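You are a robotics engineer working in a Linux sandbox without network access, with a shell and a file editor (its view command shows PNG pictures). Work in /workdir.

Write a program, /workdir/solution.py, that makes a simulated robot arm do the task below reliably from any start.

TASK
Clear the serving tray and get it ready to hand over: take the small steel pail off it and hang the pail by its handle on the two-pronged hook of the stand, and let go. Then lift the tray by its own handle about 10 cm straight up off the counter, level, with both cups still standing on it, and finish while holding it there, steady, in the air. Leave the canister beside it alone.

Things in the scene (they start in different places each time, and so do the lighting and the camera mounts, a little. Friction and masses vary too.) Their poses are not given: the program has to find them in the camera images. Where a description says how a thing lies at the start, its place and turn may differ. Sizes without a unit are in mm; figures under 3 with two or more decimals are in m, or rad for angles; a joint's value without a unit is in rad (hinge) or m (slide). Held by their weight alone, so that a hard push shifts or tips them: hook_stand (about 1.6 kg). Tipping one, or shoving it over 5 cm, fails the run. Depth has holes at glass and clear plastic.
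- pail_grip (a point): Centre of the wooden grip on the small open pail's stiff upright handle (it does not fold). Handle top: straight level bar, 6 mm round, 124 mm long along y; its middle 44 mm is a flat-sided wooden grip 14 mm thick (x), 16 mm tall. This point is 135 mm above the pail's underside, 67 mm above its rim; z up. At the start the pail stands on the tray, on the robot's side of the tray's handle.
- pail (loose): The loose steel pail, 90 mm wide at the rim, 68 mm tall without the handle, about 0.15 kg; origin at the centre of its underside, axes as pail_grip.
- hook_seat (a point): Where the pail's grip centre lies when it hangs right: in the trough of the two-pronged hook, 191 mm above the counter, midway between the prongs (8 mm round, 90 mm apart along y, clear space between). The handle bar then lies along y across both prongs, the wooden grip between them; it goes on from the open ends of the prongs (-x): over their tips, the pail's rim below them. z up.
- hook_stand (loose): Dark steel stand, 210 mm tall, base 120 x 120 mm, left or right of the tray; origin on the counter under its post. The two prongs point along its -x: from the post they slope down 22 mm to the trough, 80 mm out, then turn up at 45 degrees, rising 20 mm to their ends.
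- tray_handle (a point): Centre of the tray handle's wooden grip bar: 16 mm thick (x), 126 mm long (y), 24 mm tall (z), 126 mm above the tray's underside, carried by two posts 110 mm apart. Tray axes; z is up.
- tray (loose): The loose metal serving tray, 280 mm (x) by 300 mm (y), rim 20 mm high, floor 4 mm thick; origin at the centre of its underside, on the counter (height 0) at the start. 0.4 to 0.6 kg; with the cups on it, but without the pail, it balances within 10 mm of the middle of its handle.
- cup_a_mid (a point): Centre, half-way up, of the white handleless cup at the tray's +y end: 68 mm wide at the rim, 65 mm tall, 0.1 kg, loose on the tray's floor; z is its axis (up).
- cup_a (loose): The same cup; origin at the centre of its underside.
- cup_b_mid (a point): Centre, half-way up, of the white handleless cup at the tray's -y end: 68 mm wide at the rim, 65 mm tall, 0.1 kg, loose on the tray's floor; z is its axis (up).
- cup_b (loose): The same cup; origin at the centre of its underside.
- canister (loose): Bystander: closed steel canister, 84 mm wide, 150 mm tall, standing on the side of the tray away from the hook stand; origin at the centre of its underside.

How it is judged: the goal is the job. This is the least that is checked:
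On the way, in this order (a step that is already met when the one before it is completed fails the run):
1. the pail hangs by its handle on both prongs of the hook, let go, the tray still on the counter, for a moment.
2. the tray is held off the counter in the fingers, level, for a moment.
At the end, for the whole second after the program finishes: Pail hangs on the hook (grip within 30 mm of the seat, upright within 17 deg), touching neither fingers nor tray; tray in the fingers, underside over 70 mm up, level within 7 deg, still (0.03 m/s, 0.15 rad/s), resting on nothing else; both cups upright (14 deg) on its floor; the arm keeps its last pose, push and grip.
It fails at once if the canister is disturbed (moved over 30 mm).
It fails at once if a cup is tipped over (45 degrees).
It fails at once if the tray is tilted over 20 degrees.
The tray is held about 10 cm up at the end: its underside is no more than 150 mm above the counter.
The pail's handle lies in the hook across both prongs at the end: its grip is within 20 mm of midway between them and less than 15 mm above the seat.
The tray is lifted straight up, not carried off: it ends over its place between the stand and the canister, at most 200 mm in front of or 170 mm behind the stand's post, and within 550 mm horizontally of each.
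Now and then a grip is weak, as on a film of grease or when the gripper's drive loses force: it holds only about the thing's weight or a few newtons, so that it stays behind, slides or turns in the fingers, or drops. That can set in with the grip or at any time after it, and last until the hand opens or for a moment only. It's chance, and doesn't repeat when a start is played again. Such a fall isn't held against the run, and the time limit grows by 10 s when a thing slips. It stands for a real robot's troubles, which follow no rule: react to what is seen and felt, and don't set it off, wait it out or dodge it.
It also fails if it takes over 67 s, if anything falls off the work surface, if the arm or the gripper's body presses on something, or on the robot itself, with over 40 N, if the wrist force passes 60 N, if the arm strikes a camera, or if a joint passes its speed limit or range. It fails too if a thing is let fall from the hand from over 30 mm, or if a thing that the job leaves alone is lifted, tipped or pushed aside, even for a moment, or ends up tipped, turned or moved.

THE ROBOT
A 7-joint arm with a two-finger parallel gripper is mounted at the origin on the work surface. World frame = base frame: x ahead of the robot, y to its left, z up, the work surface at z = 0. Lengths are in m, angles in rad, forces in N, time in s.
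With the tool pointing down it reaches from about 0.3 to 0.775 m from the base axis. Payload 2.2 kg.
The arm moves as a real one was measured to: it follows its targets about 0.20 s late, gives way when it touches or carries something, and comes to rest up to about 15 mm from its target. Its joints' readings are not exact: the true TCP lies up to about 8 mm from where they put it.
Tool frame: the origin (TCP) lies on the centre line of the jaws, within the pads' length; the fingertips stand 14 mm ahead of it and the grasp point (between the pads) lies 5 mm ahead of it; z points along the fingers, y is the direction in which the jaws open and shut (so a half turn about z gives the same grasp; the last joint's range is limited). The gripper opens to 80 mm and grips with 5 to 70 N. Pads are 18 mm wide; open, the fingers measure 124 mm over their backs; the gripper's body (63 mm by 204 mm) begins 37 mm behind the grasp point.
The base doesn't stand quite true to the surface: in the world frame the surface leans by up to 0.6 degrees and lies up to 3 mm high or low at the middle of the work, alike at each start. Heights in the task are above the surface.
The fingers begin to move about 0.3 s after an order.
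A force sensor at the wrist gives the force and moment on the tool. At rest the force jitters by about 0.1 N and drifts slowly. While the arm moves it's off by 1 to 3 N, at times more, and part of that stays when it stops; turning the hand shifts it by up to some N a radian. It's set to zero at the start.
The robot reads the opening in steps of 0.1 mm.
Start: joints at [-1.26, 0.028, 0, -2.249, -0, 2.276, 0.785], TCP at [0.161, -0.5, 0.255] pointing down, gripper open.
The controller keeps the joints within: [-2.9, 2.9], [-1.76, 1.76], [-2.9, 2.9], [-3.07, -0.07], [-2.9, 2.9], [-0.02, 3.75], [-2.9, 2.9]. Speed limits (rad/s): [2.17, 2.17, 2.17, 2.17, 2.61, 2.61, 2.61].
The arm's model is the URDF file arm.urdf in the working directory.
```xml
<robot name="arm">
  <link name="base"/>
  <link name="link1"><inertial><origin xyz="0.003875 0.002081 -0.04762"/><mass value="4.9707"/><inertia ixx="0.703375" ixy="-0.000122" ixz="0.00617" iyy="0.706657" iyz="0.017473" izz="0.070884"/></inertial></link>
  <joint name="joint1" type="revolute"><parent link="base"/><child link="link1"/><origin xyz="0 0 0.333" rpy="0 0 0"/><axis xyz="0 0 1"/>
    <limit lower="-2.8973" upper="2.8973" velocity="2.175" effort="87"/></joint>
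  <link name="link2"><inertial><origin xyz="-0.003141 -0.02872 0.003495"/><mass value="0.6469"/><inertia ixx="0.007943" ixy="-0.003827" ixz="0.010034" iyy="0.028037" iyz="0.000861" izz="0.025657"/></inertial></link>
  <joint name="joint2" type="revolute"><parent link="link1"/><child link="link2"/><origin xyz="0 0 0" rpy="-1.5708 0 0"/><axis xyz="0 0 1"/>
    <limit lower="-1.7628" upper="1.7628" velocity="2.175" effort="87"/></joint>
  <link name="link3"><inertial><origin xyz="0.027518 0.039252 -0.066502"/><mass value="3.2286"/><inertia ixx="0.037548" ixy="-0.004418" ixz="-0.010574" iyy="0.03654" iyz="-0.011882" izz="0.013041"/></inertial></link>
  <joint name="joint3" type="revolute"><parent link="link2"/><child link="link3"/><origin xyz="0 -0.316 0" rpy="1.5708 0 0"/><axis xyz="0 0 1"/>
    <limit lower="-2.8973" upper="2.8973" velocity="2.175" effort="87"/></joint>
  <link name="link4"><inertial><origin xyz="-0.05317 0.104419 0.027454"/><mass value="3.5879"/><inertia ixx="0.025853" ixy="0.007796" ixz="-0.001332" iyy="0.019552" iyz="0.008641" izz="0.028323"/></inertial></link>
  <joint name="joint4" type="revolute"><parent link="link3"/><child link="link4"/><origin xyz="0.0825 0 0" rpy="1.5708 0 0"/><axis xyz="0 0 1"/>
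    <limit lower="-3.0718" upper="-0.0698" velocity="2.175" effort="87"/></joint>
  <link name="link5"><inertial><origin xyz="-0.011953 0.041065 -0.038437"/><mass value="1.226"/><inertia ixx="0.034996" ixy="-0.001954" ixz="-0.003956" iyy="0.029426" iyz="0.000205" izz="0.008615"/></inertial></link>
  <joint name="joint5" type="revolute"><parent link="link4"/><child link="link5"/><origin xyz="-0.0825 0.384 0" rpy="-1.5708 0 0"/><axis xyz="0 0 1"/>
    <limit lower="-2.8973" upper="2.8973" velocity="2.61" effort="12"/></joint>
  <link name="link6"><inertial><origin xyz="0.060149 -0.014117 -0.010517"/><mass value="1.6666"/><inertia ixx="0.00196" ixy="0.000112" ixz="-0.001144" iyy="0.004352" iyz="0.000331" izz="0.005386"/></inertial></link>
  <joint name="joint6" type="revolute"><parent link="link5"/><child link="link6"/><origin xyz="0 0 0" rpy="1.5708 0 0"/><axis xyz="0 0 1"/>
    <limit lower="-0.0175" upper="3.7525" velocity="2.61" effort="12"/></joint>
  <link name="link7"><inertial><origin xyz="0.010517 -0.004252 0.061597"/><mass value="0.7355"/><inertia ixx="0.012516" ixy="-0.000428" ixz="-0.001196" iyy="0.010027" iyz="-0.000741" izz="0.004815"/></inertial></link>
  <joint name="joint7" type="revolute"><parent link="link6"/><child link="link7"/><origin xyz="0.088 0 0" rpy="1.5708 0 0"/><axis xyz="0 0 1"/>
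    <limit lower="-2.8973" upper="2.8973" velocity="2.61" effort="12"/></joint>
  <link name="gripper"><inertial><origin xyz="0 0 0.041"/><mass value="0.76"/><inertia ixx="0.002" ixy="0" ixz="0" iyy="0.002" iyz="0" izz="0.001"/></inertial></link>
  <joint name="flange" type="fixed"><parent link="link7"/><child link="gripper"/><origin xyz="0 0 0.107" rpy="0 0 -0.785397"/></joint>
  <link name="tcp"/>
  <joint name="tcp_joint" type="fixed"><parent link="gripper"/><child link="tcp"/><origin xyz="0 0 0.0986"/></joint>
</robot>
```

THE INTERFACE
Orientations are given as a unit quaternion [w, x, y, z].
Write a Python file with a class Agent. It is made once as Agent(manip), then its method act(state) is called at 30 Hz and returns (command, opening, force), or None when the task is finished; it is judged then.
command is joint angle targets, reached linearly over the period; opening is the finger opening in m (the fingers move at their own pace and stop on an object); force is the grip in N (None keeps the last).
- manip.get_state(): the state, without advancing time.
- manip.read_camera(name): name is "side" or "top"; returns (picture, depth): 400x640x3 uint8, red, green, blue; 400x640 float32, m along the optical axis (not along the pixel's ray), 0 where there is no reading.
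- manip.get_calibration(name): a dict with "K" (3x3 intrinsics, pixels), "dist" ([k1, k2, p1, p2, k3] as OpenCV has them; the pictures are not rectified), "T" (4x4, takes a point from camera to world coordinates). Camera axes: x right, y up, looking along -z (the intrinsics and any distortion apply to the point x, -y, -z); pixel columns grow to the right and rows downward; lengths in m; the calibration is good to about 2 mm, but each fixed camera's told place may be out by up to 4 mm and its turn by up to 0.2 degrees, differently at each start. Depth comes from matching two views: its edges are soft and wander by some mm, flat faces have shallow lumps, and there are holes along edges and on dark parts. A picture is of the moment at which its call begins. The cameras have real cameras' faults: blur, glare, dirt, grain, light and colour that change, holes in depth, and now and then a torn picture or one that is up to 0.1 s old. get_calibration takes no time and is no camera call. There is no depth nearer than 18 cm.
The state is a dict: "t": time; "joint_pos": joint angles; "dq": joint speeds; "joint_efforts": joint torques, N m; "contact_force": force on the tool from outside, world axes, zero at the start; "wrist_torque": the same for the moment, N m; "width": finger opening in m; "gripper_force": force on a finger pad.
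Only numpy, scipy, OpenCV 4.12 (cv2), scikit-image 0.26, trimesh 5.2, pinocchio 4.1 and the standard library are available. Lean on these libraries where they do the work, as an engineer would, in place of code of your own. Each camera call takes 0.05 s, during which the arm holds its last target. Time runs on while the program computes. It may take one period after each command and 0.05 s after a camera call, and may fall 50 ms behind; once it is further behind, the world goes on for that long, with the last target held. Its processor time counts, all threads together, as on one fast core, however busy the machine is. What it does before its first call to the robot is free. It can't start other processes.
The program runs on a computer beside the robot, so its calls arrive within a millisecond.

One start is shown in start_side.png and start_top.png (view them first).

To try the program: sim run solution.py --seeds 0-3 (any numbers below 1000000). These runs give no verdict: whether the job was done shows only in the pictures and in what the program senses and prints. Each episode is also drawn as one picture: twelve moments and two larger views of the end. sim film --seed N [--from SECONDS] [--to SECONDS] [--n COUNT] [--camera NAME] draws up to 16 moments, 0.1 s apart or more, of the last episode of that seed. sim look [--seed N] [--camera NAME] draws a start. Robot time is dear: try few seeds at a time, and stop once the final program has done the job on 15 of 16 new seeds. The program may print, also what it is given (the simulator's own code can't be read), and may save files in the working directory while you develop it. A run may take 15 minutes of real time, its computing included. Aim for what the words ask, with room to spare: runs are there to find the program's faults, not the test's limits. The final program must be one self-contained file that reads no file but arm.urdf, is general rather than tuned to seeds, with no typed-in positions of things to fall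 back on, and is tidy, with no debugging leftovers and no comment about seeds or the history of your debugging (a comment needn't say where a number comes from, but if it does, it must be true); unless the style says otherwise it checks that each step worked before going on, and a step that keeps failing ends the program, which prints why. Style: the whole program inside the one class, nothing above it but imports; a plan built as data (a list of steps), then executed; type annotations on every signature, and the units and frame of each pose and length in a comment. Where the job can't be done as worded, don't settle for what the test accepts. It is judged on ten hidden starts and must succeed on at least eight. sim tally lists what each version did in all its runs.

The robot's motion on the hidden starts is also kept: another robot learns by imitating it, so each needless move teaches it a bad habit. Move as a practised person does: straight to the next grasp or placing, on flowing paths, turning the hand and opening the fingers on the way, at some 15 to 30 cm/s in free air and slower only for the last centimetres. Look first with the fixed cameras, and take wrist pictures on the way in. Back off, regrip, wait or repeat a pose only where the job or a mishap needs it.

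View /workdir/start_side.png

View /workdir/start_top.png

```bash
cd /workdir; ls -la; sim --help; sim run --help; sim look --help; sim film --help; nproc; python -V
```

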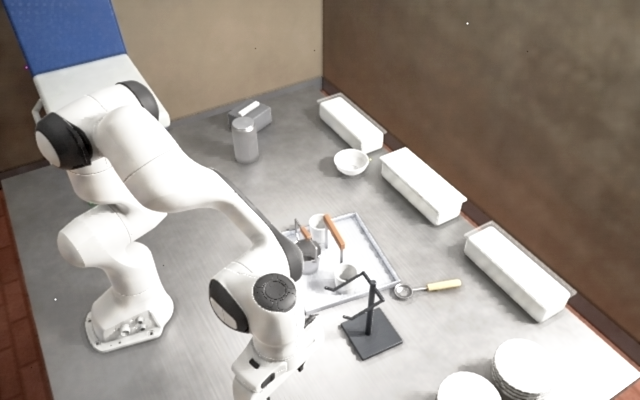

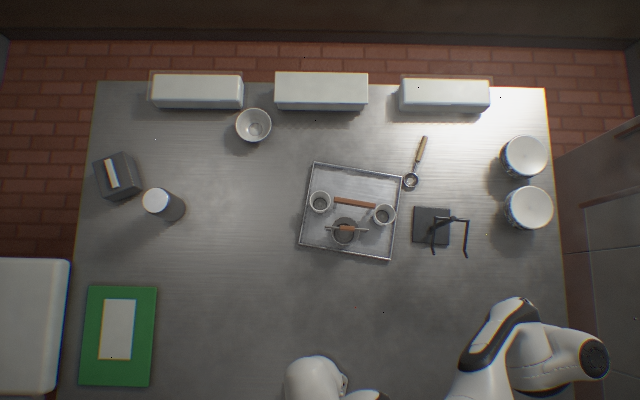

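```text
total 592
drwxr-xr-x  3 agent agent   4096 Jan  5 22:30 .
drwxr-xr-x 23 root  root    4096 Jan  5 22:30 ..
-rw-r--r--  1 agent agent   3571 Jan  1  1970 arm.urdf
drwxr-xr-x  2 agent agent   4096 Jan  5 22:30 pics
-rw-r--r--  1 agent agent 282544 Jan  1  1970 start_side.png
-rw-r--r--  1 agent agent 307141 Jan  1  1970 start_top.png
usage: sim [-h] {run,look,film,tally} ...

positional arguments:
  {run,look,film,tally}

options:
  -h, --help            show this help message and exit
usage: sim run [-h] [--seeds SEEDS] [--film] program

positional arguments:
  program

options:
  -h, --help     show this help message and exit
  --seeds SEEDS
  --film
usage: sim look [-h] [--seed SEED] [--camera CAMERA]

options:
  -h, --help       show this help message and exit
  --seed SEED
  --camera CAMERA
usage: sim film [-h] [--seed SEED] [--from START] [--to STOP] [--n N]
                [--camera CAMERA]

options:
  -h, --help       show this help message and exit
  --seed SEED
  --from START
  --to STOP
  --n N
  --camera CAMERA
4
Python 3.13.15
```

```bash
cd /workdir; mkdir -p data; cat > cap.py <<'E'
import numpy as np, pickle, time, os
class Agent:
    def __init__(s, m): s.m=m
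    def act(s, st):
        d={'st':st}
        for n in('top','side'):
            d[n+'_cal']=s.m.get_calibration(n)
            d[n]=[s.m.read_camera(n) for _ in range(4)]
        k=len(os.listdir('data'))
        f='data/c%d_%d.pkl'%(k,int(abs(d['top_cal']['T'][0,3])*1e6))
        pickle.dump(d,open(f,'wb')); print(f, st, d['top_cal'], d['side_cal'])
        return None
E
time sim run cap.py --seeds 0-5; ls data pics; sim tally
```

```text
seed 0: ran (1.7 s)
  peaks (forces smoothed over 0.04 s; joint_speed as a share of its limit): {'wrist_N': 0.05, 'joint_speed': 0.0}
  printed:
    data/c2_298706.pkl {'t': 0.0, 'joint_pos': array([-1.26010198e+00,  2.82722359e-02,  1.03834890e-04, -2.24993128e+00,
            9.32619546e-08,  2.27628250e+00,  7.85403830e-01]), 'dq': array([-0.00126904, -0.00038422, -0.00117071,  0.00073305,  0.00064499,
            0.00188688,  0.00010181]), 'joint_efforts': array([-1.21983654e-01, -2.94650792e+01, -4.51987046e-02,  2.10817070e+01,
            4.73460101e-01,  2.32565344e+00,  1.08865911e-02]), 'contact_force': array([0., 0., 0.]), 'wrist_torque': array([-0.00390947, -0.00252879, -0.00588047]), 'gripper_force': 0.0, 'width': 0.080484} {'K': array([[385.92777778,   0.        , 319.67222222],
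           [  0.        , 385.76111111, 204.13333333],
           [  0.        ,   0.        ,   1.        ]]), 'dist': array([-7.390e-03, -5.318e-02, -5.800e-04,  2.000e-05,  3.621e-02]), 'T': array([[-0.02452014,  0.97765393, -0.20878592,  0.29870695],
           [-0.99969812, -0.02365337,  0.00664762, -0.00239879],
           [ 0.00156058,  0.20888589,  0.97793878,  1.24692256],
           [ 0.        ,  0.        ,  0.        ,  1.        ]])} {'K': array([[539.6,   0. , 319.5],
           [  0. , 539.6, 199.5],
           [  0. ,   0. ,   1. ]]), 'dist': array([0., 0., 0., 0., 0.]), 'T': array([[ 0.87317896,  0.31943432, -0.36813071, -0.02662991],
           [-0.48721785,  0.59268718, -0.64135846, -0.99530372],
           [ 0.01331445,  0.73938057,  0.67315608,  1.16523077],
           [ 0.        ,  0.        ,  0.        ,  1.        ]])}
seed 1: ran (1.7 s)
  peaks (forces smoothed over 0.04 s; joint_speed as a share of its limit): {'wrist_N': 0.05, 'joint_speed': 0.0}
  printed:
    data/c3_283569.pkl {'t': 0.0, 'joint_pos': array([-1.26009960e+00,  2.82744178e-02,  1.00514535e-04, -2.24993365e+00,
            7.65832468e-07,  2.27628880e+00,  7.85399124e-01]), 'dq': array([-1.08436857e-03,  8.47842895e-05,  1.23871140e-03,  1.82556366e-03,
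            8.03515522e-04,  9.28284429e-04,  4.63621589e-04]), 'joint_efforts': array([-1.17546314e-01, -2.94320612e+01, -2.93257368e-02,  2.11210112e+01,
            5.02872138e-01,  2.33833467e+00,  1.03696177e-02]), 'contact_force': array([0., 0., 0.]), 'wrist_torque': array([ 0.00580291, -0.01327678,  0.00392807]), 'gripper_force': 0.0, 'width': 0.080484} {'K': array([[385.92777778,   0.        , 319.67222222],
           [  0.        , 385.76111111, 204.13333333],
           [  0.        ,   0.        ,   1.        ]]), 'dist': array([-7.390e-03, -5.318e-02, -5.800e-04,  2.000e-05,  3.621e-02]), 'T': array([[-0.0405539 ,  0.97544837, -0.21646215,  0.28356915],
           [-0.99916653, -0.04059887,  0.00424092,  0.0075037 ],
           [-0.00465132,  0.21645372,  0.9762818 ,  1.26946256],
           [ 0.        ,  0.        ,  0.        ,  1.        ]])} {'K': array([[539.6,   0. , 319.5],
           [  0. , 539.6, 199.5],
           [  0. ,   0. ,   1. ]]), 'dist': array([0., 0., 0., 0., 0.]), 'T': array([[ 0.86108322,  0.35425184, -0.3647483 , -0.02718498],
           [-0.50827462,  0.5801224 , -0.63648637, -0.98071373],
           [-0.01387781,  0.73346004,  0.67959089,  1.1793516 ],
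           [ 0.        ,  0.        ,  0.        ,  1.        ]])}
seed 2: ran (1.7 s)
  peaks (forces smoothed over 0.04 s; joint_speed as a share of its limit): {'wrist_N': 0.05, 'joint_speed': 0.0}
  printed:
    data/c1_293230.pkl {'t': 0.0, 'joint_pos': array([-1.26009640e+00,  2.82744993e-02,  1.02045824e-04, -2.24993150e+00,
           -1.82451236e-06,  2.27629071e+00,  7.85400711e-01]), 'dq': array([ 7.81084598e-04,  5.88658876e-04,  6.32008108e-04, -1.87635195e-04,
            6.47616829e-04,  2.83903778e-04,  7.32448737e-05]), 'joint_efforts': array([-1.22579311e-01, -2.94623680e+01, -7.86737843e-02,  2.10813468e+01,
            4.82505741e-01,  2.32789433e+00, -2.48276220e-02]), 'contact_force': array([0., 0., 0.]), 'wrist_torque': array([ 0.00146144,  0.00762444, -0.00415256]), 'gripper_force': 0.0, 'width': 0.080484} {'K': array([[385.92777778,   0.        , 319.67222222],
           [  0.        , 385.76111111, 204.13333333],
           [  0.        ,   0.        ,   1.        ]]), 'dist': array([-7.390e-03, -5.318e-02, -5.800e-04,  2.000e-05,  3.621e-02]), 'T': array([[-0.10702123,  0.97157266, -0.21117061,  0.29323097],
           [-0.99423808, -0.10327658,  0.02871556,  0.02542699],
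           [ 0.00609027,  0.21302704,  0.97702732,  1.2725152 ],
           [ 0.        ,  0.        ,  0.        ,  1.        ]])} {'K': array([[539.6,   0. , 319.5],
           [  0. , 539.6, 199.5],
           [  0. ,   0. ,   1. ]]), 'dist': array([0., 0., 0., 0., 0.]), 'T': array([[ 0.86368321,  0.33749739, -0.37436188, -0.03156455],
           [-0.50380505,  0.60048483, -0.62096573, -0.9779342 ],
           [ 0.01522432,  0.72492308,  0.68866156,  1.20072403],
           [ 0.        ,  0.        ,  0.        ,  1.        ]])}
seed 3: ran (1.7 s)
  peaks (forces smoothed over 0.04 s; joint_speed as a share of its limit): {'wrist_N': 0.05, 'joint_speed': 0.0}
  printed:
    data/c0_306486.pkl {'t': 0.0, 'joint_pos': array([-1.26009871e+00,  2.82740709e-02,  9.96678107e-05, -2.24993177e+00,
            3.97024992e-06,  2.27628755e+00,  7.85401461e-01]), 'dq': array([ 1.21877696e-04,  8.37903638e-04, -3.74035583e-04,  1.06403458e-04,
            3.57755258e-05, -7.98719814e-04, -9.14446327e-05]), 'joint_efforts': array([-8.90574107e-02, -2.94482682e+01, -6.14354378e-02,  2.10511930e+01,
            4.81647332e-01,  2.34705882e+00,  1.72606205e-02]), 'contact_force': array([0., 0., 0.]), 'wrist_torque': array([-0.00386209, -0.005369  , -0.00821013]), 'gripper_force': 0.0, 'width': 0.080484} {'K': array([[385.92777778,   0.        , 319.67222222],
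           [  0.        , 385.76111111, 204.13333333],
           [  0.        ,   0.        ,   1.        ]]), 'dist': array([-7.390e-03, -5.318e-02, -5.800e-04,  2.000e-05,  3.621e-02]), 'T': array([[ 0.023016  ,  0.98298481, -0.1822392 ,  0.30648691],
           [-0.99972925,  0.02200676, -0.00755851,  0.00850947],
           [-0.00341941,  0.18236383,  0.98322517,  1.27397286],
           [ 0.        ,  0.        ,  0.        ,  1.        ]])} {'K': array([[539.6,   0. , 319.5],
           [  0. , 539.6, 199.5],
           [  0. ,   0. ,   1. ]]), 'dist': array([0., 0., 0., 0., 0.]), 'T': array([[ 0.86534203,  0.32904931, -0.37803403, -0.04703725],
           [-0.50095344,  0.59064515, -0.63260095, -0.97336788],
           [ 0.01512706,  0.73679363,  0.67594846,  1.16480536],
           [ 0.        ,  0.        ,  0.        ,  1.        ]])}
seed 4: ran (1.7 s)
  peaks (forces smoothed over 0.04 s; joint_speed as a share of its limit): {'wrist_N': 0.05, 'joint_speed': 0.0}
  printed:
    data/c5_284195.pkl {'t': 0.0, 'joint_pos': array([-1.26009904e+00,  2.82745181e-02,  1.01373503e-04, -2.24992986e+00,
            1.26248385e-06,  2.27628739e+00,  7.85396295e-01]), 'dq': array([-3.71294319e-04, -4.22004920e-04, -7.04590869e-04,  1.03088721e-03,
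            5.20129209e-04, -2.83290659e-04, -9.47190144e-05]), 'joint_efforts': array([ -0.11073022, -29.48908964,  -0.0735013 ,  21.08740192,
             0.46662702,   2.37136188,  -0.03282623]), 'contact_force': array([0., 0., 0.]), 'wrist_torque': array([ 0.01524964, -0.01095293,  0.01637637]), 'gripper_force': 0.0, 'width': 0.080484} {'K': array([[385.92777778,   0.        , 319.67222222],
           [  0.        , 385.76111111, 204.13333333],
           [  0.        ,   0.        ,   1.        ]]), 'dist': array([-7.390e-03, -5.318e-02, -5.800e-04,  2.000e-05,  3.621e-02]), 'T': array([[ 0.09015225,  0.97191666, -0.21737196,  0.28419508],
           [-0.99589404,  0.08977792, -0.01161805, -0.00529271],
           [ 0.00822342,  0.21752684,  0.9760197 ,  1.27377664],
           [ 0.        ,  0.        ,  0.        ,  1.        ]])} {'K': array([[539.6,   0. , 319.5],
           [  0. , 539.6, 199.5],
           [  0. ,   0. ,   1. ]]), 'dist': array([0., 0., 0., 0., 0.]), 'T': array([[ 0.88765375,  0.31073192, -0.33987718, -0.01152731],
           [-0.46046224,  0.60967668, -0.64518902, -1.00711348],
           [ 0.00673437,  0.72920506,  0.68426211,  1.19401106],
           [ 0.        ,  0.        ,  0.        ,  1.        ]])}
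seed 5: ran (1.7 s)
  peaks (forces smoothed over 0.04 s; joint_speed as a share of its limit): {'wrist_N': 0.05, 'joint_speed': 0.0}
  printed:
    data/c4_292524.pkl {'t': 0.0, 'joint_pos': array([-1.26009853e+00,  2.82719935e-02,  1.00754421e-04, -2.24993540e+00,
            1.71477069e-06,  2.27628439e+00,  7.85395574e-01]), 'dq': array([-0.00062559, -0.00098065,  0.00025922,  0.00071336,  0.00059244,
           -0.0016231 , -0.00082692]), 'joint_efforts': array([-9.69584850e-02, -2.94971092e+01, -4.32397534e-02,  2.10359950e+01,
            4.60668843e-01,  2.31969435e+00,  2.43607475e-02]), 'contact_force': array([0., 0., 0.]), 'wrist_torque': array([-0.00128877,  0.00344963,  0.00552979]), 'gripper_force': 0.0, 'width': 0.080484} {'K': array([[385.92777778,   0.        , 319.67222222],
           [  0.        , 385.76111111, 204.13333333],
           [  0.        ,   0.        ,   1.        ]]), 'dist': array([-7.390e-03, -5.318e-02, -5.800e-04,  2.000e-05,  3.621e-02]), 'T': array([[-1.08268004e-01,  9.72871884e-01, -2.04446416e-01,
             2.92524313e-01],
           [-9.94121684e-01, -1.05883206e-01,  2.26014049e-02,
             1.99670202e-02],
           [ 3.40829389e-04,  2.05691625e-01,  9.78616799e-01,
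             1.26080554e+00],
           [ 0.00000000e+00,  0.00000000e+00,  0.00000000e+00,
             1.00000000e+00]])} {'K': array([[539.6,   0. , 319.5],
           [  0. , 539.6, 199.5],
           [  0. ,   0. ,   1. ]]), 'dist': array([0., 0., 0., 0., 0.]), 'T': array([[ 0.85725111,  0.35429181, -0.37362795, -0.0430796 ],
           [-0.51471654,  0.57035663, -0.64012514, -0.9838125 ],
           [-0.01368992,  0.74106047,  0.67129871,  1.18362452],
           [ 0.        ,  0.        ,  0.        ,  1.        ]])}
6 run
data:
c0_306486.pkl
c1_293230.pkl
c2_298706.pkl
c3_283569.pkl
c4_292524.pkl
c5_284195.pkl

pics:
version 1, cap.py: 6 runs, on seeds 0-5; peak wrist force 0 N, highest fall 0 mm, largest shift of a thing to be left alone 0 mm
The program as it stands hasn't run.

real	0m12.095s
user	0m0.023s
sys	0m0.011s
```

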